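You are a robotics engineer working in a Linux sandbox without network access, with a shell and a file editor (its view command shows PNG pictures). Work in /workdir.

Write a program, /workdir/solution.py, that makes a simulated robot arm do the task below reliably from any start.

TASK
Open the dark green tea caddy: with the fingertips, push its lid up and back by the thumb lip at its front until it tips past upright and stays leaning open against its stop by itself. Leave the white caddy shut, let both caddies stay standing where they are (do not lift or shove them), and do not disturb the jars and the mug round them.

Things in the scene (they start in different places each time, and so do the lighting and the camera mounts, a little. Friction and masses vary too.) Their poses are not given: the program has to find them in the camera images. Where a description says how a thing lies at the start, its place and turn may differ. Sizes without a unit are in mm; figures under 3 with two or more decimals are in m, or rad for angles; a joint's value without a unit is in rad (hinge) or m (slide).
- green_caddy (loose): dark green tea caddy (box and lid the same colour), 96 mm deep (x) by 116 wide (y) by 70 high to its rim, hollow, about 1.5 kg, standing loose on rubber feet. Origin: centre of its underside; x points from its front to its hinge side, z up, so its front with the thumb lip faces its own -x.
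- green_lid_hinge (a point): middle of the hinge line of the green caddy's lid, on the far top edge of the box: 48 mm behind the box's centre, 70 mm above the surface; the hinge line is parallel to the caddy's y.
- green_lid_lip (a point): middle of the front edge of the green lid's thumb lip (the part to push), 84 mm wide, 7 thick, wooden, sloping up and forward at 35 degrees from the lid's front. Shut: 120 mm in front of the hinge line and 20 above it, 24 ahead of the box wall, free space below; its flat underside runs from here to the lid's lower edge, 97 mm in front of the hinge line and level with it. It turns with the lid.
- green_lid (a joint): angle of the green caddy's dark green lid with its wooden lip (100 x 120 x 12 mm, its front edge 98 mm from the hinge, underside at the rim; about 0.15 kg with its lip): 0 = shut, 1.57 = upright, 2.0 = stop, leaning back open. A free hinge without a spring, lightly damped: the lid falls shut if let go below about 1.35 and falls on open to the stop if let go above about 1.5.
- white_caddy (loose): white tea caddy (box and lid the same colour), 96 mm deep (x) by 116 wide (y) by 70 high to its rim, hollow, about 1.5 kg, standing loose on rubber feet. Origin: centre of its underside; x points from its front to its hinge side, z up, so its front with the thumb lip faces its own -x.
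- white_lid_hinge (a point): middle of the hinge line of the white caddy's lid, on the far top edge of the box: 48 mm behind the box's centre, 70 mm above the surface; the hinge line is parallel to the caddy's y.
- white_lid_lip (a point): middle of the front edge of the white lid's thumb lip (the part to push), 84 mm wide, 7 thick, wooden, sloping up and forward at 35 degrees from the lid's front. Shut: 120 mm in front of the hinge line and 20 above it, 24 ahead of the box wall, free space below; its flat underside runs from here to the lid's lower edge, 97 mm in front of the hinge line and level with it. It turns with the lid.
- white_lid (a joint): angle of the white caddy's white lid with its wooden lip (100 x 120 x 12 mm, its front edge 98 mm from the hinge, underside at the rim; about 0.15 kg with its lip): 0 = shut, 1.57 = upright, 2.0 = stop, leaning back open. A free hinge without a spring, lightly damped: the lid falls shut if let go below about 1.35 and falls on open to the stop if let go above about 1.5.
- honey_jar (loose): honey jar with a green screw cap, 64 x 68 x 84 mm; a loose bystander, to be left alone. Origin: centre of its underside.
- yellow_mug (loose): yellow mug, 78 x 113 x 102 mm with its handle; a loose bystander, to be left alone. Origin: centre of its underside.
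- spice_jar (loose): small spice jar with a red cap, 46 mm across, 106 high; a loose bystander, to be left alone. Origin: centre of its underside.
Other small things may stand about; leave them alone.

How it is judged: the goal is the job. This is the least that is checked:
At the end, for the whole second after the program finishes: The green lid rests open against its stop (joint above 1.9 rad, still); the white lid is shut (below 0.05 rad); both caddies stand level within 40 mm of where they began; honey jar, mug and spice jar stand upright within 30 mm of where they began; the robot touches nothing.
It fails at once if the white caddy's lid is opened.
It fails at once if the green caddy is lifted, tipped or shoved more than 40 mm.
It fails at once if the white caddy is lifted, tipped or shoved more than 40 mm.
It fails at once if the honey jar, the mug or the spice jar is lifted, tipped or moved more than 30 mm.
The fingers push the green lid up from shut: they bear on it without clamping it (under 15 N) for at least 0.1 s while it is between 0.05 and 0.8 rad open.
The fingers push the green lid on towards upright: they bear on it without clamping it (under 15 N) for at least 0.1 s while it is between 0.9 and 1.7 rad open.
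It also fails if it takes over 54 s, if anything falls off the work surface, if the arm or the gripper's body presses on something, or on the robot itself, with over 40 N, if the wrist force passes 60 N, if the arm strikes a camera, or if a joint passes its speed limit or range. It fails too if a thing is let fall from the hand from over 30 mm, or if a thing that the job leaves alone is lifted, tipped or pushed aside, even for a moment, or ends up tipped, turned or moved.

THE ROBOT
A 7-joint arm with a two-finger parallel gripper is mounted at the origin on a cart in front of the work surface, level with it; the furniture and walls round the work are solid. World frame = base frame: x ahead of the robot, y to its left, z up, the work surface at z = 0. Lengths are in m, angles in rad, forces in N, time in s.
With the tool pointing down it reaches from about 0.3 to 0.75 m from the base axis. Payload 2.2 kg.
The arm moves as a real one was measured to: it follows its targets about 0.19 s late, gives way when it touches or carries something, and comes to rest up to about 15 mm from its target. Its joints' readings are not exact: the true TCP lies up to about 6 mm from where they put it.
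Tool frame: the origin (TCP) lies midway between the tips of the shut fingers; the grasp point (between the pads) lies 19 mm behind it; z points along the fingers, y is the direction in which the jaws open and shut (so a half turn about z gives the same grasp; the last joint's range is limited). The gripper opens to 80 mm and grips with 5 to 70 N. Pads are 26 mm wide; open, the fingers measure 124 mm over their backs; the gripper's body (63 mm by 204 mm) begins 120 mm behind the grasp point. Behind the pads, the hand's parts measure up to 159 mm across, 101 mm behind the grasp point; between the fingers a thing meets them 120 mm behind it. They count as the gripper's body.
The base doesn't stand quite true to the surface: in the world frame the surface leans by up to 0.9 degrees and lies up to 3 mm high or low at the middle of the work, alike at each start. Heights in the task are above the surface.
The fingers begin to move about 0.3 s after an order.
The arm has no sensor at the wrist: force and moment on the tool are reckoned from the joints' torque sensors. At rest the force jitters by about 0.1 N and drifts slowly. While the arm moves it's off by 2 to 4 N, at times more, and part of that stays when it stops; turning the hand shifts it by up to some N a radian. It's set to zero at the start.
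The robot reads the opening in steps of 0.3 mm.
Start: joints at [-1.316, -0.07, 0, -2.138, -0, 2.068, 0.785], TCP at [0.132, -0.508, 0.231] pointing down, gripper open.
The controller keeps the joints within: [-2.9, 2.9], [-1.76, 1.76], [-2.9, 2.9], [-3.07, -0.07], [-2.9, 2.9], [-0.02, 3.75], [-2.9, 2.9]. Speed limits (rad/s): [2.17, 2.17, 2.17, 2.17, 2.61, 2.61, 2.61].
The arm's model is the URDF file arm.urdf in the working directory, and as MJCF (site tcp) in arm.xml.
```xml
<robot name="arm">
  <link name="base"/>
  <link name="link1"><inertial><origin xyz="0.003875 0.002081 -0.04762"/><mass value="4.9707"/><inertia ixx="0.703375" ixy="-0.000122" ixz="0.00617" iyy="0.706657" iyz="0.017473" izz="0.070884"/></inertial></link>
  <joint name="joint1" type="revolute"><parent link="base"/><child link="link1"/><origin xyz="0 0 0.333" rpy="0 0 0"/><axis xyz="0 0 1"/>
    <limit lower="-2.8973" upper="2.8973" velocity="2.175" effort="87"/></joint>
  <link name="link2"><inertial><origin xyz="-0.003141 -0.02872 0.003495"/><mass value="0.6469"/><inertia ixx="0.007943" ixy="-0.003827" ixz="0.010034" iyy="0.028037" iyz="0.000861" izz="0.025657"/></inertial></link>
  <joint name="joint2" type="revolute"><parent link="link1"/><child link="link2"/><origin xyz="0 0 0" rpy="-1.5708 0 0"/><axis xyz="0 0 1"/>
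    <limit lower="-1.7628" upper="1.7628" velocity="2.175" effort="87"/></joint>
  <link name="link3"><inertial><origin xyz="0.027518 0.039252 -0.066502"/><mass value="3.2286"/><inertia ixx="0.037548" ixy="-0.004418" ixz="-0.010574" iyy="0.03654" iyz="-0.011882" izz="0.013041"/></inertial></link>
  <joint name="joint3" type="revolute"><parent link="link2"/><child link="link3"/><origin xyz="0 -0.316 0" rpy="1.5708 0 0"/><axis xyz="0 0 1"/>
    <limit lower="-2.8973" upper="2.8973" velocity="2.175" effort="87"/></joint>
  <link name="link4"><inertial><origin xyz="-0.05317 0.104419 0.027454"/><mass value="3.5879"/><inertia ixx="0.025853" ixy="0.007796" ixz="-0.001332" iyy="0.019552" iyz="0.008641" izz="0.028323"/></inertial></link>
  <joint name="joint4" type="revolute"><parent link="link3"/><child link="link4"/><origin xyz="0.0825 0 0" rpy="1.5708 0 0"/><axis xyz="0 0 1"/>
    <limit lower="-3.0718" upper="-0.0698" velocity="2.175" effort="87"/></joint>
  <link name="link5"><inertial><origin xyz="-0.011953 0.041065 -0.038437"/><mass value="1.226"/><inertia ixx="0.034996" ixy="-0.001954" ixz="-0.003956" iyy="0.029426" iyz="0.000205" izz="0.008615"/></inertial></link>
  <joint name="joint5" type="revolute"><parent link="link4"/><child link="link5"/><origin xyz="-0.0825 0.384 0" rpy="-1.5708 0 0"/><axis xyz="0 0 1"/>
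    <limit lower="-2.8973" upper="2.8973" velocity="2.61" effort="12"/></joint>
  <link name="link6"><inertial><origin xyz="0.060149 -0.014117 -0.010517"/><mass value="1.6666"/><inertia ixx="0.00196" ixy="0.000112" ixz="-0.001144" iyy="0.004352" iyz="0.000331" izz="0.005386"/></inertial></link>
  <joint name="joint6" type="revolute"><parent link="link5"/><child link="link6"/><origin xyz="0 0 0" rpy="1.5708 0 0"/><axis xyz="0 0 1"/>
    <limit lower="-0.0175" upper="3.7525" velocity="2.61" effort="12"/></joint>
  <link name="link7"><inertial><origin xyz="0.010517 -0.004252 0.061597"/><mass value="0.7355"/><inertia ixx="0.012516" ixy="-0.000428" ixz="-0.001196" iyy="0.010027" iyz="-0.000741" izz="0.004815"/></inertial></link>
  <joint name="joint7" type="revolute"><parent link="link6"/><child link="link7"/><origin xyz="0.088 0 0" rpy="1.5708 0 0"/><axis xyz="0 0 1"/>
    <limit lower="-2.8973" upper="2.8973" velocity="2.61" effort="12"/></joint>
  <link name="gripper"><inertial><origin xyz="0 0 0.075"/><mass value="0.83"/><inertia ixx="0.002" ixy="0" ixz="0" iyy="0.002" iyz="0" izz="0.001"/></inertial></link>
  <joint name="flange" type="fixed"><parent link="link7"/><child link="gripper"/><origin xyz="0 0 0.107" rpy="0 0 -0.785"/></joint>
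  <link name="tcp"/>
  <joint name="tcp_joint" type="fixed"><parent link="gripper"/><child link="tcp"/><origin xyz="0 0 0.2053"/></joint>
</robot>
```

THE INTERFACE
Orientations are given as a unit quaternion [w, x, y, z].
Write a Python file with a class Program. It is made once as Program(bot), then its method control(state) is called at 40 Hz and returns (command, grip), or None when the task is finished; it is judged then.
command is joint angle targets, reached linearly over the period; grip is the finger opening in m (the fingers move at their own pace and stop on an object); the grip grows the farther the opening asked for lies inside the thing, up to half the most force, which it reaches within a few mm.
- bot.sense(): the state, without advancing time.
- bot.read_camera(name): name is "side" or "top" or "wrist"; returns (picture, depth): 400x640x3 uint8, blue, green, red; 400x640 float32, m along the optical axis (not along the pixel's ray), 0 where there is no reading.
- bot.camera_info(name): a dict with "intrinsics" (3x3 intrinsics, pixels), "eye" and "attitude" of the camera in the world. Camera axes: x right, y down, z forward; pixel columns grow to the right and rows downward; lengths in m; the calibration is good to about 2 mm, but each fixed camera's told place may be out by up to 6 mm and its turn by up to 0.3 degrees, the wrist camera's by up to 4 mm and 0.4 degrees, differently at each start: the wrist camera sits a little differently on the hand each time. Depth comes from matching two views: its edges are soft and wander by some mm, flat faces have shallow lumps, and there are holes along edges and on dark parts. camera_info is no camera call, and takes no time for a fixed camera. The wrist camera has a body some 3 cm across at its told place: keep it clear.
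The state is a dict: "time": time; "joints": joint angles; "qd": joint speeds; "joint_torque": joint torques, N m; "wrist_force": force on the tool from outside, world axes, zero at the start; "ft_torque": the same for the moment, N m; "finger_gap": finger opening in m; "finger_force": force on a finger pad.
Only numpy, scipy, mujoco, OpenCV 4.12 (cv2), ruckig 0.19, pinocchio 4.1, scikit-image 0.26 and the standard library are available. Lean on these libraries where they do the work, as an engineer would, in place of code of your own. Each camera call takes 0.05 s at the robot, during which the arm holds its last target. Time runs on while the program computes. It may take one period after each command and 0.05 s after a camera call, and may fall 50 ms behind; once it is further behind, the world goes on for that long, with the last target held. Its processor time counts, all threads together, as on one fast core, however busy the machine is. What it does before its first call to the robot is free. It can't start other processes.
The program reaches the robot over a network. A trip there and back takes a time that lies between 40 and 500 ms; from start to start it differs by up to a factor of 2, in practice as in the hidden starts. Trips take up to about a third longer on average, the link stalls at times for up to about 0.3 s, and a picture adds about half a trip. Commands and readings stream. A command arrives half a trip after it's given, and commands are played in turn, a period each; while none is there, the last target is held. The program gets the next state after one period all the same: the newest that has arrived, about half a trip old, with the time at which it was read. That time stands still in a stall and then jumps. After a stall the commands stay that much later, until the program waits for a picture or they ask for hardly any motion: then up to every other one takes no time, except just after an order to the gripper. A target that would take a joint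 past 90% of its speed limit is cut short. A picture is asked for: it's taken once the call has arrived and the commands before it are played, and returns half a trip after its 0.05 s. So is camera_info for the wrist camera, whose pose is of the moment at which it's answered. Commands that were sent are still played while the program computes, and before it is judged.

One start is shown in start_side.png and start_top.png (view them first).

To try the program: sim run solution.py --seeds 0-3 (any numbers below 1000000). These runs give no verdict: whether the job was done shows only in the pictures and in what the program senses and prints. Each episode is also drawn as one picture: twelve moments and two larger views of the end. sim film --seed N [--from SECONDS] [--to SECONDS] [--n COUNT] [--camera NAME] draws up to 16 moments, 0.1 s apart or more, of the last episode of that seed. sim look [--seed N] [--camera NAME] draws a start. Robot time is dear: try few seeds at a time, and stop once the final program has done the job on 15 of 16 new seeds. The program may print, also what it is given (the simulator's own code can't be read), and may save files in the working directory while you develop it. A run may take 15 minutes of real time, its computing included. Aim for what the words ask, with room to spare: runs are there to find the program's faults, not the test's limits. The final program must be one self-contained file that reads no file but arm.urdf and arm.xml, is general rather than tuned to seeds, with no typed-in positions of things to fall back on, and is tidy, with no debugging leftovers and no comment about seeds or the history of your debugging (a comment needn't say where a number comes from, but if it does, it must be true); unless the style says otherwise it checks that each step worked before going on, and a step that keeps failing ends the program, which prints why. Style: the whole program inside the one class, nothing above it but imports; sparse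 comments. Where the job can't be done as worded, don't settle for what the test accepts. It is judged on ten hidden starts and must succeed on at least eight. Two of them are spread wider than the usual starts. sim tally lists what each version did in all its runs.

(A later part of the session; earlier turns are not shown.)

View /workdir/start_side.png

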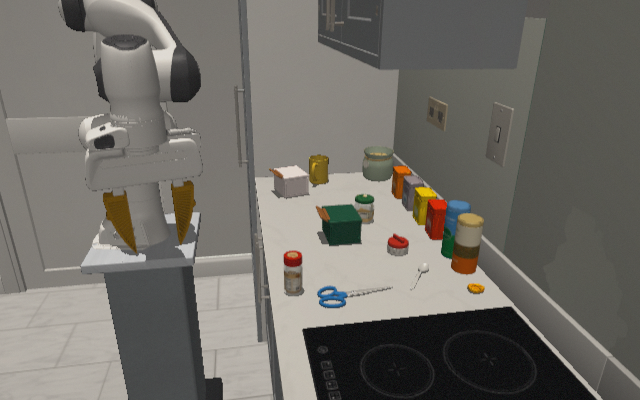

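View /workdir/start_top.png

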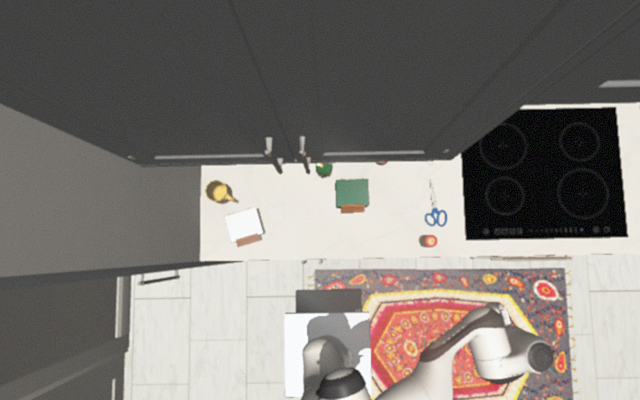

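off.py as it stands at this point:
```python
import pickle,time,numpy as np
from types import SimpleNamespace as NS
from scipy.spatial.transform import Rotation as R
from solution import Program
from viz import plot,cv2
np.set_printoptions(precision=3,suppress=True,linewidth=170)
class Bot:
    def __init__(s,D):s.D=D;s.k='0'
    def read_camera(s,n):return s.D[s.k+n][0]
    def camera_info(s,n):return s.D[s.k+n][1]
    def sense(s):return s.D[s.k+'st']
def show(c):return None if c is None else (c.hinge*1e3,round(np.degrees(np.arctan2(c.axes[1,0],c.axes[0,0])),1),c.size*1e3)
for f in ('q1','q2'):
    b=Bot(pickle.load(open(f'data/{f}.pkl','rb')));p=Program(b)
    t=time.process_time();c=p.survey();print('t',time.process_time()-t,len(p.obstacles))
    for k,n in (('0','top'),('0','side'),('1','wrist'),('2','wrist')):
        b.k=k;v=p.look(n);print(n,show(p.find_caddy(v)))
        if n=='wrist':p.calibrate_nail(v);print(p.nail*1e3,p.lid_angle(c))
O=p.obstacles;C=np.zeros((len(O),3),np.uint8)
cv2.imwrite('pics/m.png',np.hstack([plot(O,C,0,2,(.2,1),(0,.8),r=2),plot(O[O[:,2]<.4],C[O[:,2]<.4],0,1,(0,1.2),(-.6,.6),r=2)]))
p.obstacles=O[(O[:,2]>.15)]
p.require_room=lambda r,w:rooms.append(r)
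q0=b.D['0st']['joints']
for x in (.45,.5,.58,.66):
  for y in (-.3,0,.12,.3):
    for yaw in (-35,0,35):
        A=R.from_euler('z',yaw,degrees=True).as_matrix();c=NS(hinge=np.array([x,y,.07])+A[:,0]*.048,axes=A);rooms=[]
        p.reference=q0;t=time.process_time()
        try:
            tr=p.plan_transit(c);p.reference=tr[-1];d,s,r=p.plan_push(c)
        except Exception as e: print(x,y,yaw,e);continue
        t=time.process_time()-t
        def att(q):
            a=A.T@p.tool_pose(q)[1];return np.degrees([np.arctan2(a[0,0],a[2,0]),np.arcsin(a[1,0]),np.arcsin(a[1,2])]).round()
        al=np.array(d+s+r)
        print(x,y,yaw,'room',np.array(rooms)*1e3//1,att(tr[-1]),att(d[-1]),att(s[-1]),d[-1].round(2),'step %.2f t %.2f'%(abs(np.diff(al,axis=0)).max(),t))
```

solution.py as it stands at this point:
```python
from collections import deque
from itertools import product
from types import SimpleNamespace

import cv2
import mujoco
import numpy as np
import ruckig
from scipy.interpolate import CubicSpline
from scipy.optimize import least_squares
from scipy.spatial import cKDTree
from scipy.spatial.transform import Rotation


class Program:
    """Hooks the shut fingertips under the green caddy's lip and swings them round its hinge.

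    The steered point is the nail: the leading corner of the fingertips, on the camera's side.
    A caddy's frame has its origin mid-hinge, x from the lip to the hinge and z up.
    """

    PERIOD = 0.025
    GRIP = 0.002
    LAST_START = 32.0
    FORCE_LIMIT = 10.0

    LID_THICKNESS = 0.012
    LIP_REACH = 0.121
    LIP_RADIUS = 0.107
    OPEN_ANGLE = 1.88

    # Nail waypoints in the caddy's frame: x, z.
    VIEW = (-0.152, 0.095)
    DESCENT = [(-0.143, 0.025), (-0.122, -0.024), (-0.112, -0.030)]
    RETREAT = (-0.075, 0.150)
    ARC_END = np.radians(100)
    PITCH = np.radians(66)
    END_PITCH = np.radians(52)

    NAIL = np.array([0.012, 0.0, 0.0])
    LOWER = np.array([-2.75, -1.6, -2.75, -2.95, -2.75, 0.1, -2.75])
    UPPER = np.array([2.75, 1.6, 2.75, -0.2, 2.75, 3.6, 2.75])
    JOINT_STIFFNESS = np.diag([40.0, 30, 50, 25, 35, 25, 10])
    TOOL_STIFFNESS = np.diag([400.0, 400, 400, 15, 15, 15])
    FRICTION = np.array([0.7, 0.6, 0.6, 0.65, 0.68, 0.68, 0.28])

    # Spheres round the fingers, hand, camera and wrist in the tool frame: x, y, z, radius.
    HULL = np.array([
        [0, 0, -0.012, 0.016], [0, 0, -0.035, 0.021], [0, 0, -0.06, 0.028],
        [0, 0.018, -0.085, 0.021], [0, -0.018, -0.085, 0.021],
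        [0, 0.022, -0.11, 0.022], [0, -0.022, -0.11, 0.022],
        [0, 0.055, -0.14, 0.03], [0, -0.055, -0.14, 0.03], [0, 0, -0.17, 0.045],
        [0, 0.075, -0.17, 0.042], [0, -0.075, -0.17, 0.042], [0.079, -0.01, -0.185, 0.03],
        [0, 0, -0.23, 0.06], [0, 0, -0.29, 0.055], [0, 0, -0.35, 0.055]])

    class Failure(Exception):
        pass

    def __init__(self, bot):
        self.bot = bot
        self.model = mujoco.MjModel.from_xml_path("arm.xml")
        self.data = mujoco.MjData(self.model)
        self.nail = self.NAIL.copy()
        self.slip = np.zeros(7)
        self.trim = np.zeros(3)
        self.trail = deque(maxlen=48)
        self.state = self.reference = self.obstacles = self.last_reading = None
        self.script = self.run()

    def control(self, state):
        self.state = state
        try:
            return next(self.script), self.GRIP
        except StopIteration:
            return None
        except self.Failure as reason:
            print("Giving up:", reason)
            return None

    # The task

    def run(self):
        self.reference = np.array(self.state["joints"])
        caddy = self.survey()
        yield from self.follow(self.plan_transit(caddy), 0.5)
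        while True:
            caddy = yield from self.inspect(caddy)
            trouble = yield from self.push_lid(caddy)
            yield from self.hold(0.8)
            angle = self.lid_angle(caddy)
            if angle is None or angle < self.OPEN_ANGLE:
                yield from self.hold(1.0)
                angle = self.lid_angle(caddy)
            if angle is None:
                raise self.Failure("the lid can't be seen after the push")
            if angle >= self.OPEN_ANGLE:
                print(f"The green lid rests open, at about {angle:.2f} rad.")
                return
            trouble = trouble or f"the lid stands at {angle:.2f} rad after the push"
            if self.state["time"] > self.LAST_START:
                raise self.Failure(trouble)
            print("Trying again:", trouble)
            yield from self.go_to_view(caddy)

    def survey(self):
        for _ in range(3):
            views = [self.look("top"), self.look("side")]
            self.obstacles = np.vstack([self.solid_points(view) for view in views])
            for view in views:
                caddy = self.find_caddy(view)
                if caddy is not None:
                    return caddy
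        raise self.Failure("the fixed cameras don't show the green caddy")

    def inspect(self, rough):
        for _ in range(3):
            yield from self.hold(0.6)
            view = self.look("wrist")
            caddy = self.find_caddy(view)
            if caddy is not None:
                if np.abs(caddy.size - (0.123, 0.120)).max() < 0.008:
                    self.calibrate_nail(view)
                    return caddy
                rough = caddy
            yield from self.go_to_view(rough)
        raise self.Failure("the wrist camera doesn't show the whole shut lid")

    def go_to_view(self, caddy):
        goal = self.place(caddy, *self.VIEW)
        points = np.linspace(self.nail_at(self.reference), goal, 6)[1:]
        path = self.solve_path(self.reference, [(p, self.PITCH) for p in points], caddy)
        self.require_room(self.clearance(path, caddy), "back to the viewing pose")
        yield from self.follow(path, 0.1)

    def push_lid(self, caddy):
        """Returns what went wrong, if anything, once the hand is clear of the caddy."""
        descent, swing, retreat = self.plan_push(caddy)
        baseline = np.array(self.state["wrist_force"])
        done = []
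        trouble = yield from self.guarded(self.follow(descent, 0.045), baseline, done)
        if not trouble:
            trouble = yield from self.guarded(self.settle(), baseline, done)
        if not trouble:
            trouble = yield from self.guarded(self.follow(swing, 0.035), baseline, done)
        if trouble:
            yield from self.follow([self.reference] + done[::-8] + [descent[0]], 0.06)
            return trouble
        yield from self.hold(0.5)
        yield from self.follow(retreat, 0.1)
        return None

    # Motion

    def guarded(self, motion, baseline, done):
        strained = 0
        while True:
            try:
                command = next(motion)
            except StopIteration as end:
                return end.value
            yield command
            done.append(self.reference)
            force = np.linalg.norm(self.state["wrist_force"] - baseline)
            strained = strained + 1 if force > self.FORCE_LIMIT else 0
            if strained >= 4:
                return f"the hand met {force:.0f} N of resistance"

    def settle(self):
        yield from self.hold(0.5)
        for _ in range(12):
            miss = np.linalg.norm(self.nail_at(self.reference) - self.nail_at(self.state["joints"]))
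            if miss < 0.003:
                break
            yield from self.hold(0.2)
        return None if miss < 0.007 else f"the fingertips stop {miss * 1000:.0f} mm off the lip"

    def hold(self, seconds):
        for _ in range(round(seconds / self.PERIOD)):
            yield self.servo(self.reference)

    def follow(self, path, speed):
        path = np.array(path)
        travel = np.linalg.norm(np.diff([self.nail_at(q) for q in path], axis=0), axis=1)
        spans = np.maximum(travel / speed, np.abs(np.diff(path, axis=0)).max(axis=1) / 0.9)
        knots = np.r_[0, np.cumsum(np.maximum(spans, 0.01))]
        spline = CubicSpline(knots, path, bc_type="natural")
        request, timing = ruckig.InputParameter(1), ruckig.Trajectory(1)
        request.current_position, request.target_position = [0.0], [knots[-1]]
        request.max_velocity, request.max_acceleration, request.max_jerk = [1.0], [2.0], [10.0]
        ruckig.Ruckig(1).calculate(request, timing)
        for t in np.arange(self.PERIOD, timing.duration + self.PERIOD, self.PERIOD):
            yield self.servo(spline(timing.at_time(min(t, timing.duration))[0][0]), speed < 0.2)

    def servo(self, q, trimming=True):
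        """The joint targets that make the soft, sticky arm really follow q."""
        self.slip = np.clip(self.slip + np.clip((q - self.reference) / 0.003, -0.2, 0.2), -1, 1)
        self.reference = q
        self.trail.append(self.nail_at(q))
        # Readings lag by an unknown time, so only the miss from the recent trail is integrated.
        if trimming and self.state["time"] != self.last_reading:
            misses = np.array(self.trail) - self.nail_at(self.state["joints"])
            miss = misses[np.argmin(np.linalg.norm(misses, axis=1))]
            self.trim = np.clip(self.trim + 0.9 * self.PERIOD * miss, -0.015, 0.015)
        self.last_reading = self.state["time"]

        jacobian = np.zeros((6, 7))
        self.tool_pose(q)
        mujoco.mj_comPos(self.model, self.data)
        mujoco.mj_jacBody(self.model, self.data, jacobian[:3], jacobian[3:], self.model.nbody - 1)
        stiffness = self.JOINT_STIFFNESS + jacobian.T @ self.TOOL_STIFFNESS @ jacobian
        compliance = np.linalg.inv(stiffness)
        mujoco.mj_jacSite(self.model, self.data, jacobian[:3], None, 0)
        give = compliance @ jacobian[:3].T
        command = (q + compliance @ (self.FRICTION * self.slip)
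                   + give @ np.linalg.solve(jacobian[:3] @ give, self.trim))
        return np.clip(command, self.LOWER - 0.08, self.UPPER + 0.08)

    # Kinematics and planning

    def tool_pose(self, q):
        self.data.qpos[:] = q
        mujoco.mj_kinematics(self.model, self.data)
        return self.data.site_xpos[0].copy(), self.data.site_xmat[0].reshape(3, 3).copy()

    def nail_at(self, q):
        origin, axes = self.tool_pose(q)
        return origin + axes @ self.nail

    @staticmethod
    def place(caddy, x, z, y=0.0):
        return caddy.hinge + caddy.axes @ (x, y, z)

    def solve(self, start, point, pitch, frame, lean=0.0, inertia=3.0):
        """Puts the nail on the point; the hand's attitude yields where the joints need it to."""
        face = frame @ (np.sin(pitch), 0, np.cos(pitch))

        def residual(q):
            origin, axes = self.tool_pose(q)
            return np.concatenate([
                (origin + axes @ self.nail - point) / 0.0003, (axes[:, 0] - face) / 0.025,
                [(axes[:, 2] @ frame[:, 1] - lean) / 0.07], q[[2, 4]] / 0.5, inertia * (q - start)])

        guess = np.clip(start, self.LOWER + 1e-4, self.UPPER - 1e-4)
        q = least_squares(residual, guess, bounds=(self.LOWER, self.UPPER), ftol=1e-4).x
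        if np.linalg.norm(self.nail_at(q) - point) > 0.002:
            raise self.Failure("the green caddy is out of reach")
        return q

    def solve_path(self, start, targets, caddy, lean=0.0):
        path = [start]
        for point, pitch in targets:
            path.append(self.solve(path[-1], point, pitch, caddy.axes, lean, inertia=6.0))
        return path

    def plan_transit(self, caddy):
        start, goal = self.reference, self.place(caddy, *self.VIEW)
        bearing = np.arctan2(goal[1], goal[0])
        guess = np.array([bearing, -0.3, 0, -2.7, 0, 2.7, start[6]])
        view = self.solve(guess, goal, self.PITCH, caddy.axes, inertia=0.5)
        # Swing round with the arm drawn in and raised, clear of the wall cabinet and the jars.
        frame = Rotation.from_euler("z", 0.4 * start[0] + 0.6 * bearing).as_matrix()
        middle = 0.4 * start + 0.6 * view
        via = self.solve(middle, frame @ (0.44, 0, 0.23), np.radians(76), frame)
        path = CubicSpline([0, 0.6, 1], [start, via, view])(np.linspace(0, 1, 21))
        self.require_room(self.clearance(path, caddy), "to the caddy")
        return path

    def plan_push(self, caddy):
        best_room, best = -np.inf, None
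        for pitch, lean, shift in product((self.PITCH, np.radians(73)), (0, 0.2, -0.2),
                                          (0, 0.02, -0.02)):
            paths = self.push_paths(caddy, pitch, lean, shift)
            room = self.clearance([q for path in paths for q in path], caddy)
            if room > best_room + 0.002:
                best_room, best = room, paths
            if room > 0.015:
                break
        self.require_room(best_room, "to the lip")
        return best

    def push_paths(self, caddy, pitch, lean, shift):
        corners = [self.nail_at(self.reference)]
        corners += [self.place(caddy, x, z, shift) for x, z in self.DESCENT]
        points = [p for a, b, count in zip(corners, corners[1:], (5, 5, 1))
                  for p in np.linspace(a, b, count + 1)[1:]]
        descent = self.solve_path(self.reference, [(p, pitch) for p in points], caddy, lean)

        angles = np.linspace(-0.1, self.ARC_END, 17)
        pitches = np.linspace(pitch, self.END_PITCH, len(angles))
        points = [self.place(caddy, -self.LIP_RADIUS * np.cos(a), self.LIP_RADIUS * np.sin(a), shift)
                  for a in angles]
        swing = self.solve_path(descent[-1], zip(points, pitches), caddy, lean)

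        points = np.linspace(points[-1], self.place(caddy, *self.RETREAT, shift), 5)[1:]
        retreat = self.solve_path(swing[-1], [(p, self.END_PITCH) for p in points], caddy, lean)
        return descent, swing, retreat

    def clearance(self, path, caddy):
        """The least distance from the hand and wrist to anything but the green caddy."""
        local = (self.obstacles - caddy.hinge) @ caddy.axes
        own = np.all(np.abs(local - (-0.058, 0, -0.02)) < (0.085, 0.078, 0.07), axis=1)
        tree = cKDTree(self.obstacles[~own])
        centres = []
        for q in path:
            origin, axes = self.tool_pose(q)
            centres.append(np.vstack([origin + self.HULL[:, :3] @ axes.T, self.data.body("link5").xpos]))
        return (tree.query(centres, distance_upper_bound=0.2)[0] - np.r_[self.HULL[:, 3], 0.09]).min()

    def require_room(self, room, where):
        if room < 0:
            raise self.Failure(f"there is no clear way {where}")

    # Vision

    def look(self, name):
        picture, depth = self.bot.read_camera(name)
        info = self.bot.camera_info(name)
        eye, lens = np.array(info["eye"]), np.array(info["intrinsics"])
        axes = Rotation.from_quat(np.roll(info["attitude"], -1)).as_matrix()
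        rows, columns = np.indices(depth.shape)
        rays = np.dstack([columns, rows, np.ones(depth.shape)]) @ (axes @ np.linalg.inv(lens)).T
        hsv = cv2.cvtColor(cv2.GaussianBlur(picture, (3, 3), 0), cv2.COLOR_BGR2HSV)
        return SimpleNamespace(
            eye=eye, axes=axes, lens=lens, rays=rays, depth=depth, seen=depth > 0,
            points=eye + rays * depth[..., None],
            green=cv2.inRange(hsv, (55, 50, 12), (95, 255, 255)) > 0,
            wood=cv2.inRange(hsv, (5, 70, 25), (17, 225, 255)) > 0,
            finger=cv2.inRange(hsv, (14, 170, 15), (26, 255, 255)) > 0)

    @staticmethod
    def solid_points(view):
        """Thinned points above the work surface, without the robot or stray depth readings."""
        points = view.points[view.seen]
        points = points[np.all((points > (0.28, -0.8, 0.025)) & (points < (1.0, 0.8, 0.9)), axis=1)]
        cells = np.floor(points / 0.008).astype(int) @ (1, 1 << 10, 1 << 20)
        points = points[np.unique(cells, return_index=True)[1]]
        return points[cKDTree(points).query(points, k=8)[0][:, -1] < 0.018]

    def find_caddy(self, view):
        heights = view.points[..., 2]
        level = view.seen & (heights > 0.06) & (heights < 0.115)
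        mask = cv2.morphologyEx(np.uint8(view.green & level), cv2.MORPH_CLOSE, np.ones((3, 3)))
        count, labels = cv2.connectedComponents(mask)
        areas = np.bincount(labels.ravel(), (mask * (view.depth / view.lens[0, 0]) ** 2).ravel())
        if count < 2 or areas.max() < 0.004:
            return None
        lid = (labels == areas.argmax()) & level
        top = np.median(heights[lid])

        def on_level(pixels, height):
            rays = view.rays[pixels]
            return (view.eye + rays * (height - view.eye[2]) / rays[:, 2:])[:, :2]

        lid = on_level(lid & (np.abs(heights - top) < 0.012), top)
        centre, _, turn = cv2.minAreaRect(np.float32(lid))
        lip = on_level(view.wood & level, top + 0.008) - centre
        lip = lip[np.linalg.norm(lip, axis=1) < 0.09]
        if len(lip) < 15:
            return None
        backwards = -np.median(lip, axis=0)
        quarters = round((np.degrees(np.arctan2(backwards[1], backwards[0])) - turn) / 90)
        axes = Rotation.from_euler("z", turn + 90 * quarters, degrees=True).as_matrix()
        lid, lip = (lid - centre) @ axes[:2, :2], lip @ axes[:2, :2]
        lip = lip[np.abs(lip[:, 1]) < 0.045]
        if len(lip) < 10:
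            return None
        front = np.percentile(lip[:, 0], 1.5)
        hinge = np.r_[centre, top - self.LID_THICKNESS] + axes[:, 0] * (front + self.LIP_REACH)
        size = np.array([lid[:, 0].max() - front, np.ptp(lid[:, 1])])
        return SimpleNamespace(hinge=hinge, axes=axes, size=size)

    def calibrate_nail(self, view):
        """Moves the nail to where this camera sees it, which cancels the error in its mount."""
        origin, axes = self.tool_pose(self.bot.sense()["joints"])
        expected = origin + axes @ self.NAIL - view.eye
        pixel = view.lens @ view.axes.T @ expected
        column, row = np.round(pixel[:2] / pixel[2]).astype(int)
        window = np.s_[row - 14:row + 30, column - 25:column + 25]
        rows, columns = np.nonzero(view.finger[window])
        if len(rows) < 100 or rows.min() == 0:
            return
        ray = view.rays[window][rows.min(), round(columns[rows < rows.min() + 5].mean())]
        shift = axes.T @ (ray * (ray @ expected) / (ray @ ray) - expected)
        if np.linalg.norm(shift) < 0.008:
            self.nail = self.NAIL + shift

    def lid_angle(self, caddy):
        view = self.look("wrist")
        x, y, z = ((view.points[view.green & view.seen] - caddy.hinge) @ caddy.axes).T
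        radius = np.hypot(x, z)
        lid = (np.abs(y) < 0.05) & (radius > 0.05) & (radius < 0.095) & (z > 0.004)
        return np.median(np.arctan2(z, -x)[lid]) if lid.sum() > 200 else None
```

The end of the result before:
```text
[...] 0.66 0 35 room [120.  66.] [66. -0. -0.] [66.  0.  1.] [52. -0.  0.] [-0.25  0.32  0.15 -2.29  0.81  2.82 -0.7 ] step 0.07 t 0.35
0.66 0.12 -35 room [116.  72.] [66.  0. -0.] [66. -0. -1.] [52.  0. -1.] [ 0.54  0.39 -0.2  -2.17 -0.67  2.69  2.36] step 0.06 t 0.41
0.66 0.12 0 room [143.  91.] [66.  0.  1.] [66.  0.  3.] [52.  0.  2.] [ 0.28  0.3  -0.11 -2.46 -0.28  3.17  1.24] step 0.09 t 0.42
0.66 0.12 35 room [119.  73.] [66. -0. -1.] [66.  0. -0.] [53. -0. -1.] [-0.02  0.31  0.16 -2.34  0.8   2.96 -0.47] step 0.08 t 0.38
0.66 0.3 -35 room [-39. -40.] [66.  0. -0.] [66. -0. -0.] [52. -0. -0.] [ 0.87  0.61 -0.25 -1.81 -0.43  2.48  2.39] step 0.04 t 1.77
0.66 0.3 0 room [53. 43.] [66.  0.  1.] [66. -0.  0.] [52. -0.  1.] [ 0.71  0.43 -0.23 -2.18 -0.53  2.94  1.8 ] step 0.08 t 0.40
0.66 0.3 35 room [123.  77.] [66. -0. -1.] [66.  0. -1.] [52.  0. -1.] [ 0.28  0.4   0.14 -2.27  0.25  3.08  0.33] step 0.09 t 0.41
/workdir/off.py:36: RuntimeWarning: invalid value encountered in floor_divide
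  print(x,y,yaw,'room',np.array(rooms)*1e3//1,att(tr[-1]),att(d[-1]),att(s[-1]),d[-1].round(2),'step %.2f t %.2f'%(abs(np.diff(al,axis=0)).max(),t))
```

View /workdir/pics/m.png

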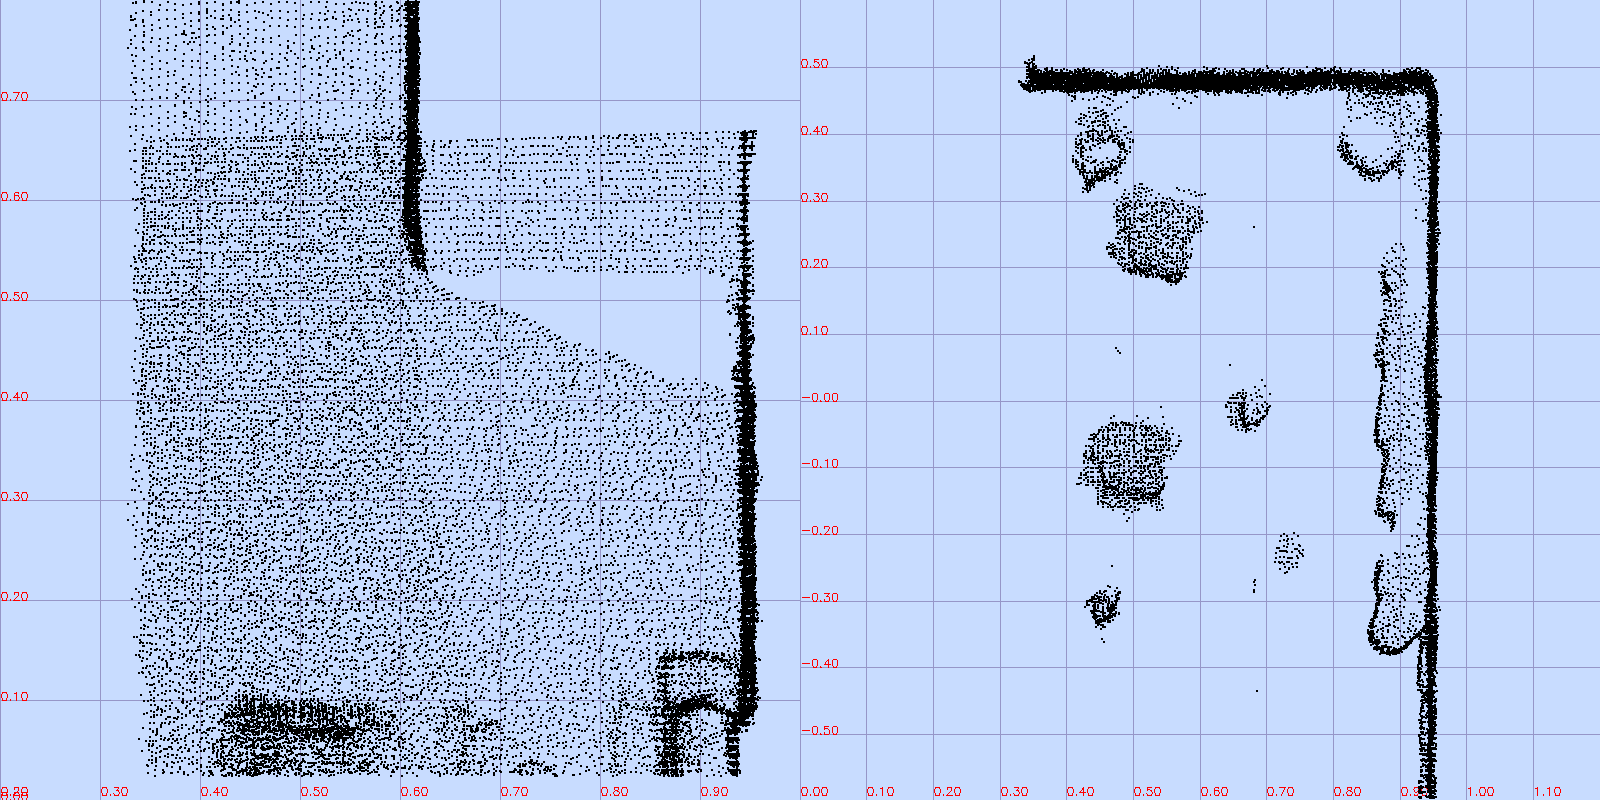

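```bash
cd /workdir; cat > ed.py <<'E'
s=open('solution.py').read()
def rep(a,b):
    global s
    assert s.count(a)==1,a
    s=s.replace(a,b)
def between(a,b,new):
    global s
    i=s.index(a);j=s.index(b,i);s=s[:i]+new+s[j:]
rep("    LIP_REACH = 0.121\n    LIP_RADIUS = 0.107\n","    LID_OUTLINE = np.array([0.124, 0.120])\n    LID_CENTRE_TO_HINGE = 0.060\n    LIP_RADIUS = 0.109\n")
rep("[(-0.143, 0.025), (-0.122, -0.024), (-0.112, -0.030)]","[(-0.143, 0.025), (-0.122, -0.028), (-0.111, -0.033)]")
rep("np.abs(caddy.size - (0.123, 0.120)).max() < 0.008","np.abs(caddy.size - self.LID_OUTLINE).max() < 0.010")
rep("yield from self.follow(self.plan_transit(caddy), 0.5)","yield from self.follow(*self.plan(self.transit_paths, caddy), 0.5)")
rep("yield from self.go_to_view(caddy)\n\n","yield from self.follow(*self.plan(self.view_paths, caddy), 0.1)\n\n")
rep("yield from self.go_to_view(rough)","yield from self.follow(*self.plan(self.view_paths, rough), 0.1)")
between("    def go_to_view","    def push_lid","")
rep("self.plan_push(caddy)","self.plan(self.push_paths, caddy)")
rep("""            views = [self.look("top"), self.look("side")]
            self.obstacles = np.vstack([self.solid_points(view) for view in views])
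            for view in views:
""","""            top, side = self.look("top"), self.look("side")
            # The side camera smears low things, so it only adds the walls and the cabinet.
            self.obstacles = np.vstack([self.solid_points(top, 0.025), self.solid_points(side, 0.16)])
            for view in (top, side):
""")
rep("def solid_points(view):","def solid_points(view, floor):")
rep("(0.28, -0.8, 0.025)","(0.28, -0.8, floor)")
rep("Thinned points above the work surface,","Thinned points above a given height,")
between("    def solve(self","        guess = np.clip",'''    def solve(self, start, point, pitch, frame, lean=0.0, inertia=6.0):
        """Puts the nail on the point; the hand's attitude yields where the joints need it to."""
        along = frame @ (np.cos(pitch), 0, -np.sin(pitch))

        def residual(q):
            origin, axes = self.tool_pose(q)
            attitude = [axes[:, 0] @ along / 0.04, axes[:, 0] @ frame[:, 1] / 0.025,
                        (axes[:, 2] @ frame[:, 1] - lean) / 0.06]
            return np.concatenate([(origin + axes @ self.nail - point) / 0.0003, attitude,
                                   [q[2] / 0.12, q[4] / 0.7], inertia * (q - start)])

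''')
between("    def solve_path","        corners = [",'''    def solve_path(self, start, targets, caddy, lean):
        path = [start]
        for point, pitch in targets:
            path.append(self.solve(path[-1], point, pitch, caddy.axes, lean))
        return path

    def plan(self, make_paths, caddy):
        """Tries ever more awkward stances of the hand until one leaves room to spare."""
        local = (self.obstacles - caddy.hinge) @ caddy.axes
        own = np.all(np.abs(local - (-0.06, 0, -0.02)) < (0.092, 0.08, 0.07), axis=1)
        others = cKDTree(self.obstacles[~own])
        best_room, best = -np.inf, None
        for steeper, dodge in product((0, 0.14), (0, 1, -1, 2, -2, 3, -3)):
            paths = make_paths(caddy, self.PITCH + steeper, -0.1 * dodge, 0.008 * dodge)
            room = self.clearance(np.vstack(paths)[1:], others)
            if room > best_room + 0.002:
                best_room, best = room, paths
            if room > 0.02:
                break
        if best_room < 0:
            raise self.Failure("there is no clear way for the hand")
        return best

    def transit_paths(self, caddy, pitch, lean, shift):
        start, goal = self.reference, self.place(caddy, *self.VIEW, shift)
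        bearing = np.arctan2(goal[1], goal[0])
        turn = bearing - np.arctan2(caddy.axes[1, 0], caddy.axes[0, 0])
        guess = np.array([bearing, -0.3, 0, -2.7, 0, 2.7, np.pi / 4 + turn])
        view = self.solve(guess, goal, pitch, caddy.axes, lean, inertia=0.5)
        # Swing round with the arm drawn in and raised, clear of the wall cabinet and the jars.
        frame = Rotation.from_euler("z", 0.4 * start[0] + 0.6 * bearing).as_matrix()
        via = self.solve(0.4 * start + 0.6 * view, frame @ (0.44, 0, 0.23), np.radians(76), frame)
        return [CubicSpline([0, 0.6, 1], [start, via, view])(np.linspace(0, 1, 21))]

    def view_paths(self, caddy, pitch, lean, shift):
        points = np.linspace(self.nail_at(self.reference), self.place(caddy, *self.VIEW, shift), 6)
        return [self.solve_path(self.reference, [(p, pitch) for p in points[1:]], caddy, lean)]

    def push_paths(self, caddy, pitch, lean, shift):
''')
between("    def clearance","        centres = []",'''    def clearance(self, path, tree):
''')
rep("""        return (tree.query(centres, distance_upper_bound=0.2)[0] - np.r_[self.HULL[:, 3], 0.09]).min()

    def require_room(self, room, where):
        if room < 0:
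            raise self.Failure(f"there is no clear way {where}")
""","""        distances = tree.query(centres, distance_upper_bound=0.2)[0]
        return (distances - np.r_[self.HULL[:, 3], 0.09]).min()
""")
between("        front = np.percentile","        return SimpleNamespace(hinge","""        front, back = np.percentile(lip[:, 0], 1), lid[:, 0].max()
        hinge = (np.r_[centre, top - self.LID_THICKNESS]
                 + axes[:, 0] * ((front + back) / 2 + self.LID_CENTRE_TO_HINGE))
        size = np.array([back - front, np.ptp(lid[:, 1])])
""")
open('solution.py','w').write(s)
s=open('off.py').read()
rep("p.require_room=lambda r,w:rooms.append(r)","oc=p.clearance\ndef cl(a,b):\n    r=oc(a,b);rooms.append(min(r,.2));return r\np.clearance=cl")
rep("tr=p.plan_transit(c);p.reference=tr[-1];d,s,r=p.plan_push(c)","tr,=p.plan(p.transit_paths,c);p.reference=tr[-1];d,s,r=p.plan(p.push_paths,c)")
rep("(-.3,0,.12,.3)","(-.3,-.06,0,.12,.3)");rep("(.45,.5,.58,.66)","(.45,.49,.55,.66)");rep("(-35,0,35)","(-35,-12,0,35)")
open('off.py','w').write(s)
E
python ed.py; python off.py
```

```text
t 0.11070587799999998 32639
top (array([605.955, 230.877,  73.354]), np.float64(-8.6), array([113.636, 119.286]))
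side (array([602.809, 216.176,  68.803]), np.float64(-4.5), array([116.77 , 148.311]))
wrist (array([607.203, 242.39 ,  73.012]), np.float64(-2.0), array([121.196, 118.009]))
[10.276  0.751 -0.688] 0.16201546981433723
wrist (array([602.393, 243.943,  72.143]), np.float64(-1.8), array([115.897, 117.304]))
[10.276  0.752 -0.688] 0.14833244492189285
t 0.1026867629999999 31794
top (array([542.503, -98.614,  76.407]), np.float64(-8.7), array([114.106, 105.232]))
side (array([ 549.238, -104.813,   59.537]), np.float64(-8.2), array([114.334, 130.768]))
wrist (array([550.552, -89.217,  75.727]), np.float64(-5.4), array([119.617, 116.576]))
[12.802  0.094  0.282] 0.16505461081569528
wrist (array([545.788, -87.976,  74.461]), np.float64(-5.4), array([113.145, 116.246]))
[12.82   0.755  0.249] 0.14523851530601903
0.45 -0.3 -35 room [200. 200.] [68. -0. -0.] [66. -0.  1.] [52. -0.  1.] [-0.6   0.07 -0.   -2.88 -0.06  3.36  0.85] step 0.11 t 0.41
0.45 -0.3 -12 room [200. 200.] [66. -0. -0.] [69. -0.  1.] [54. -0. -0.] [-0.58  0.06  0.01 -2.68  1.12  2.99 -0.67] step 0.10 t 0.37
0.45 -0.3 0 room [200. 200.] [66. -0. -0.] [67. -0.  1.] [53. -0.  0.] [-0.7   0.08  0.01 -2.62  1.1   2.84 -0.95] step 0.08 t 0.35
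0.45 -0.3 35 room [200. 200.] [66. -0.  0.] [66.  0.  1.] [52. -0.  1.] [-0.9   0.25  0.02 -2.33  0.71  2.48 -1.3 ] step 0.06 t 0.36
0.45 -0.06 -35 room [200. 200.] [68. -0. -6.] [68.  0. -3.] [54.  0. -0.] [-0.06 -0.12  0.   -2.88 -1.23  2.9   2.53] step 0.16 t 0.42
0.45 -0.06 -12 room [200. 200.] [ 78.  -1. -11.] [71. -0. -4.] [53. -0. -0.] [-0.22 -0.13 -0.09 -2.92 -1.35  3.09  2.03] step 0.39 t 0.43
0.45 -0.06 0 room [200. 200.] [76.  1. 13.] [71.  0.  4.] [53.  0. -0.] [-0.06 -0.14  0.08 -2.92  1.35  3.06 -0.55] step 0.45 t 0.44
0.45 -0.06 35 room [200. 200.] [66. -0. -0.] [67. -0.  2.] [53. -0.  1.] [-0.35 -0.07  0.   -2.8   1.07  2.75 -1.17] step 0.09 t 0.33
0.45 0 -35 room [200. 200.] [67. -0. -2.] [68.  0. -2.] [53.  0. -1.] [ 0.14 -0.11  0.   -2.85 -1.16  2.82  2.65] step 0.10 t 0.42
0.45 0 -12 room [200. 200.] [ 74.  -1. -13.] [70. -0. -5.] [53. -0.  0.] [-0.02 -0.15 -0.06 -2.92 -1.33  3.01  2.24] step 0.33 t 0.48
0.45 0 0 room [200. 200.] [82. -0. -1.] [81. -0. -4.] [52. -0. -0.] [ 0.01 -0.18 -0.03 -2.95 -0.36  2.92  1.12] step 0.27 t 0.43
0.45 0 35 room [200. 200.] [67.  0.  2.] [68. -0.  2.] [53. -0.  1.] [-0.14 -0.11 -0.   -2.86  1.16  2.82 -1.08] step 0.10 t 0.35
0.45 0.12 -35 room [139. 138.] [66.  0. -0.] [68.  0. -2.] [53.  0. -1.] [ 0.52 -0.01 -0.01 -2.71 -0.92  2.67  2.75] step 0.08 t 0.39
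0.45 0.12 -12 room [166. 200.] [68. -0. -4.] [68.  0. -2.] [54.  0. -0.] [ 0.31 -0.09  0.   -2.85 -1.23  2.91  2.51] step 0.11 t 0.45
0.45 0.12 0 room [169. 200.] [ 71.  -0. -10.] [70. -0. -2.] [54.  0.  1.] [ 0.19 -0.1  -0.02 -2.88 -1.29  3.04  2.24] step 0.23 t 0.45
0.45 0.12 35 room [200. 200.] [70.  0.  8.] [70. -0.  2.] [55. -0. -1.] [ 0.28 -0.11  0.   -2.87  1.27  2.98 -0.79] step 0.22 t 0.39
0.45 0.3 -35 room [-38. -36. -20. -42.   3. -52.  27. -36. -41. -24. -54.  -4. -59.  15. -22. -39.  -6. -53.  13. -58.  33.] [69.  1. 15.] [77.  1. 12.] [57.  1. 13.] [ 0.73  0.1  -0.03 -2.61 -0.73  2.92  2.75] step 0.11 t 1.66
0.45 0.3 -12 room [34. 20.] [66.  0. -0.] [67.  0. -1.] [53.  0. -1.] [ 0.8   0.13 -0.02 -2.54 -0.96  2.71  2.66] step 0.06 t 0.28
0.45 0.3 0 room [75. 44.] [66.  0.  0.] [67.  0. -1.] [53.  0. -0.] [ 0.7   0.09 -0.01 -2.62 -1.09  2.84  2.52] step 0.08 t 0.35
0.45 0.3 35 room [159.  88.] [68.  0.  0.] [66.  0. -1.] [52.  0. -1.] [ 0.6   0.07  0.   -2.88  0.06  3.36  0.72] step 0.11 t 0.42
0.49 -0.3 -35 room [200. 200.] [66.  0.  0.] [66. -0.  2.] [52.  0.  2.] [-0.56  0.13 -0.01 -2.77 -0.1   3.32  0.92] step 0.10 t 0.36
0.49 -0.3 -12 room [200. 200.] [66. -0. -0.] [69. -0. -0.] [54. -0. -1.] [-0.53  0.13  0.02 -2.61  1.02  3.03 -0.51] step 0.09 t 0.37
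0.49 -0.3 0 room [200. 200.] [66. -0. -0.] [67. -0.  1.] [53. -0.  0.] [-0.64  0.15  0.02 -2.54  1.06  2.87 -0.85] step 0.08 t 0.33
0.49 -0.3 35 room [200. 200.] [66. -0.  0.] [66.  0.  1.] [52. -0.  0.] [-0.84  0.31  0.02 -2.25  0.7   2.48 -1.23] step 0.05 t 0.35
0.49 -0.06 -35 room [200. 200.] [66.  0.  0.] [68.  0. -2.] [54.  0. -0.] [-0.06 -0.03  0.   -2.77 -1.2   2.9   2.49] step 0.10 t 0.37
0.49 -0.06 -12 room [200. 200.] [74. -0. -6.] [70.  0.  3.] [53. -0.  2.] [-0.34 -0.02 -0.01 -2.9  -0.91  3.28  1.56] step 0.24 t 0.45
0.49 -0.06 0 room [200. 200.] [73.  0.  6.] [70. -0. -3.] [54. -0. -2.] [ 0.09 -0.02  0.01 -2.89  0.95  3.25 -0.08] step 0.24 t 0.41
0.49 -0.06 35 room [200. 200.] [66. -0. -0.] [67. -0.  2.] [53. -0.  1.] [-0.31  0.01  0.01 -2.7   1.06  2.76 -1.12] step 0.08 t 0.31
0.49 0 -35 room [200. 200.] [66.  0.  0.] [67.  0. -2.] [53.  0. -1.] [ 0.13 -0.02 -0.   -2.75 -1.14  2.83  2.61] step 0.09 t 0.37
0.49 0 -12 room [200. 200.] [71. -0. -7.] [71.  0.  1.] [55.  0.  3.] [-0.15 -0.04  0.   -2.85 -1.11  3.14  1.95] step 0.21 t 0.43
0.49 0 0 room [200. 200.] [76. -0. -0.] [73.  0. -0.] [52. -0.  0.] [-0.02 -0.08 -0.01 -2.95 -0.11  3.17  0.87] step 0.20 t 0.42
0.49 0 35 room [200. 200.] [66. -0. -0.] [67. -0.  2.] [53. -0.  1.] [-0.13 -0.02  0.   -2.75  1.14  2.83 -1.04] step 0.09 t 0.35
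0.49 0.12 -35 room [134. 135.] [66.  0. -0.] [67.  0. -1.] [53.  0. -1.] [ 0.48  0.07 -0.01 -2.62 -0.96  2.69  2.74] step 0.07 t 0.37
0.49 0.12 -12 room [168. 200.] [66.  0.  0.] [69.  0. -2.] [54.  0. -0.] [ 0.27 -0.01  0.   -2.75 -1.19  2.93  2.43] step 0.10 t 0.41
0.49 0.12 0 room [200. 200.] [69. -0. -4.] [71.  0.  2.] [55.  0.  2.] [ 0.1  -0.01  0.01 -2.83 -1.    3.14  1.88] step 0.12 t 0.45
0.49 0.12 35 room [200. 200.] [67.  0.  2.] [70. -0.  1.] [54. -0. -0.] [ 0.27 -0.02 -0.01 -2.77  1.18  2.99 -0.71] step 0.11 t 0.40
0.49 0.3 -35 room [-40. -41. -21. -58.  -2. -69.  17. -31. -41. -11. -53.  12. -58.  31. -35. -52. -17. -55.   1. -75.  18. -26. -40.  -5. -54.  16. -66.  33.] [74.  0. 17.] [76.  0. 14.] [56.  1. 13.] [ 0.67  0.16 -0.04 -2.54 -0.79  2.95  2.75] step 0.06 t 2.08
0.49 0.3 -12 room [ 16.  -8.  42.  11. -11.  35.] [66.  0.  6.] [67.  0.  4.] [53.  0.  5.] [ 0.66  0.16 -0.02 -2.53 -1.08  2.86  2.64] step 0.07 t 0.63
0.49 0.3 0 room [57. 45.] [66.  0.  0.] [67.  0. -1.] [53.  0. -0.] [ 0.65  0.15 -0.02 -2.54 -1.06  2.86  2.42] step 0.08 t 0.30
0.49 0.3 35 room [164.  81.] [66. -0. -0.] [66.  0. -2.] [52. -0. -2.] [ 0.56  0.13  0.01 -2.77  0.09  3.32  0.65] step 0.10 t 0.40
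0.55 -0.3 -35 room [200. 146.] [66.  0.  0.] [67.  0.  3.] [53.  0.  2.] [-0.5   0.22 -0.03 -2.6  -0.23  3.24  1.09] step 0.09 t 0.37
0.55 -0.3 -12 room [200. 145.] [66. -0. -0.] [69. -0. -2.] [54. -0. -1.] [-0.5   0.23  0.04 -2.5   0.8   3.08 -0.24] step 0.09 t 0.38
0.55 -0.3 0 room [200. 147.] [66. -0. -0.] [67. -0.  0.] [53. -0. -0.] [-0.58  0.24  0.03 -2.42  0.97  2.89 -0.69] step 0.07 t 0.37
0.55 -0.3 35 room [200. 151.] [66. -0.  0.] [66.  0.  0.] [52. -0.  0.] [-0.76  0.4   0.02 -2.11  0.68  2.48 -1.13] step 0.05 t 0.37
0.55 -0.06 -35 room [200. 144.] [66.  0.  0.] [68.  0. -1.] [53.  0. -0.] [-0.04  0.1  -0.01 -2.61 -1.11  2.9   2.42] step 0.08 t 0.37
0.55 -0.06 -12 room [200. 153.] [66.  0.  0.] [67. -0.  3.] [53.  0.  3.] [-0.13  0.09 -0.01 -2.83 -0.15  3.34  1.  ] step 0.11 t 0.42
0.55 -0.06 0 room [200. 150.] [66. -0. -0.] [67.  0. -3.] [53. -0. -3.] [-0.08  0.09  0.01 -2.83  0.16  3.34  0.56] step 0.11 t 0.41
0.55 -0.06 35 room [200. 153.] [66. -0. -0.] [67. -0.  1.] [53. -0.  1.] [-0.28  0.13  0.02 -2.54  1.    2.76 -1.02] step 0.07 t 0.34
0.55 0 -35 room [200. 147.] [66.  0.  0.] [67.  0. -1.] [53.  0. -0.] [ 0.13  0.11 -0.01 -2.59 -1.07  2.83  2.52] step 0.07 t 0.35
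0.55 0 -12 room [200. 145.] [66.  0.  0.] [69.  0.  6.] [54.  0.  4.] [-0.06  0.08 -0.02 -2.81 -0.43  3.28  1.33] step 0.11 t 0.42
0.55 0 0 room [200. 151.] [66. -0.  0.] [66. -0.  0.] [52.  0.  0.] [ 0.    0.08 -0.   -2.85 -0.    3.35  0.79] step 0.11 t 0.35
0.55 0 35 room [200. 149.] [66. -0. -0.] [67. -0.  1.] [53. -0.  0.] [-0.12  0.11  0.01 -2.59  1.07  2.83 -0.95] step 0.08 t 0.34
0.55 0.12 -35 room [137. 138.] [66.  0. -0.] [67.  0. -1.] [53.  0. -1.] [ 0.43  0.18 -0.02 -2.47 -0.92  2.69  2.64] step 0.06 t 0.39
0.55 0.12 -12 room [169. 148.] [66.  0.  0.] [68.  0. -1.] [54.  0.  0.] [ 0.25  0.11 -0.01 -2.6  -1.11  2.95  2.3 ] step 0.09 t 0.41
0.55 0.12 0 room [200. 147.] [66.  0.  0.] [69.  0.  6.] [54.  0.  3.] [ 0.16  0.11 -0.03 -2.76 -0.48  3.26  1.39] step 0.10 t 0.42
0.55 0.12 35 room [200. 151.] [66. -0. -0.] [69. -0.  1.] [54. -0. -0.] [ 0.2   0.11  0.01 -2.61  1.1   2.97 -0.68] step 0.09 t 0.37
0.55 0.3 -35 room [-35. -52. -20. -56.  -4. -82.  16. -29. -41. -10. -50.  13. -67.  32. -34. -53. -19. -53.  -1. -75.  13. -29. -52.  -7. -54.  13. -75.  30.] [74.  0. 17.] [75.  0. 15.] [54.  1. 15.] [ 0.59  0.26 -0.04 -2.42 -0.79  2.98  2.68] step 0.06 t 2.17
0.55 0.3 -12 room [ 11. -14.  37.  14. -10.  35.] [66.  0.  6.] [67.  0.  5.] [53.  0.  5.] [ 0.59  0.25 -0.03 -2.4  -0.99  2.89  2.48] step 0.07 t 0.65
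0.55 0.3 0 room [51. 47.] [66.  0.  0.] [67.  0. -0.] [53.  0.  0.] [ 0.58  0.25 -0.03 -2.41 -0.97  2.89  2.26] step 0.07 t 0.30
0.55 0.3 35 room [159.  84.] [66. -0. -0.] [67. -0. -3.] [53. -0. -2.] [ 0.5   0.22  0.03 -2.6   0.23  3.24  0.48] step 0.09 t 0.40
0.66 -0.3 -35 room [122.  72.] [66.  0.  0.] [66.  0.  2.] [52.  0.  1.] [-0.4   0.41 -0.04 -2.25 -0.39  3.06  1.34] step 0.08 t 0.37
0.66 -0.3 -12 room [155.  84.] [66. -0. -0.] [67. -0. -2.] [53. -0. -1.] [-0.45  0.41  0.04 -2.24  0.46  3.05  0.13] step 0.08 t 0.37
0.66 -0.3 0 room [157.  86.] [66. -0. -0.] [67. -0. -0.] [53. -0. -1.] [-0.5   0.43  0.03 -2.15  0.71  2.89 -0.35] step 0.07 t 0.35
0.66 -0.3 35 room [144.  68.] [66. -0. -0.] [66.  0.  0.] [52. -0.  0.] [-0.66  0.59  0.02 -1.8   0.61  2.43 -0.93] step 0.04 t 0.38
0.66 -0.06 -35 room [118.  66.] [66.  0.  0.] [67.  0. -0.] [53.  0.  0.] [ 0.01  0.32 -0.03 -2.3  -0.88  2.86  2.2 ] step 0.07 t 0.34
0.66 -0.06 -12 room [150.  85.] [66.  0.  0.] [66.  0.  2.] [53.  0.  2.] [-0.08  0.29 -0.03 -2.48 -0.26  3.19  1.14] step 0.08 t 0.38
0.66 -0.06 0 room [152.  89.] [66. -0. -0.] [66. -0. -2.] [52. -0. -2.] [-0.09  0.29  0.02 -2.49  0.19  3.19  0.53] step 0.08 t 0.38
0.66 -0.06 35 room [122.  65.] [66. -0. -0.] [67.  0.  0.] [53. -0.  0.] [-0.25  0.35  0.02 -2.23  0.83  2.74 -0.8 ] step 0.06 t 0.35
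0.66 0 -35 room [119.  64.] [66.  0.  0.] [67.  0. -0.] [53.  0. -0.] [ 0.13  0.33 -0.03 -2.28 -0.87  2.8   2.3 ] step 0.06 t 0.36
0.66 0 -12 room [147.  82.] [66.  0.  0.] [67.  0.  3.] [53.  0.  2.] [ 0.01  0.29 -0.05 -2.45 -0.52  3.13  1.47] step 0.08 t 0.41
0.66 0 0 room [152.  87.] [66.  0.  0.] [66.  0.  0.] [52.  0.  0.] [ 0.    0.28 -0.   -2.51 -0.    3.21  0.79] step 0.09 t 0.34
0.66 0 35 room [119.  63.] [66. -0. -0.] [67. -0.  0.] [53. -0.  0.] [-0.13  0.33  0.03 -2.28  0.87  2.8  -0.73] step 0.07 t 0.36
0.66 0.12 -35 room [117.  70.] [66.  0.  0.] [66. -0. -0.] [53.  0. -0.] [ 0.37  0.39 -0.02 -2.16 -0.78  2.67  2.42] step 0.05 t 0.40
0.66 0.12 -12 room [138.  82.] [66.  0.  0.] [67.  0.  0.] [53.  0.  1.] [ 0.23  0.32 -0.04 -2.33 -0.83  2.96  1.99] step 0.08 t 0.43
0.66 0.12 0 room [142.  85.] [66.  0.  0.] [67.  0.  3.] [53.  0.  2.] [ 0.19  0.31 -0.04 -2.43 -0.43  3.14  1.35] step 0.08 t 0.42
0.66 0.12 35 room [117.  68.] [66. -0. -0.] [67. -0. -0.] [53. -0. -0.] [ 0.12  0.32  0.03 -2.32  0.85  2.93 -0.49] step 0.07 t 0.38
0.66 0.3 -35 room [-39. -52. -19. -57.   0. -85.  17. -30. -42.  -9. -53.  13. -74.  36. -36. -53. -16. -54.   4. -86.  18. -32. -52.  -6. -54.  15. -86.  34.] [74.  0. 18.] [75.  0. 17.] [53.  0. 16.] [ 0.52  0.44 -0.03 -2.16 -0.49  2.97  2.32] step 0.05 t 2.48
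0.66 0.3 -12 room [15. -9. 37. 17. -5. 40.] [66.  0.  6.] [67.  0.  6.] [53.  0.  6.] [ 0.51  0.44 -0.03 -2.14 -0.74  2.9   2.15] step 0.07 t 0.68
0.66 0.3 0 room [52. 43.] [66.  0.  0.] [67.  0.  0.] [53.  0.  1.] [ 0.5   0.43 -0.03 -2.15 -0.71  2.89  1.93] step 0.07 t 0.34
0.66 0.3 35 room [121.  75.] [66. -0. -0.] [66. -0. -2.] [52. -0. -1.] [ 0.4   0.41  0.04 -2.25  0.39  3.07  0.23] step 0.08 t 0.40
```

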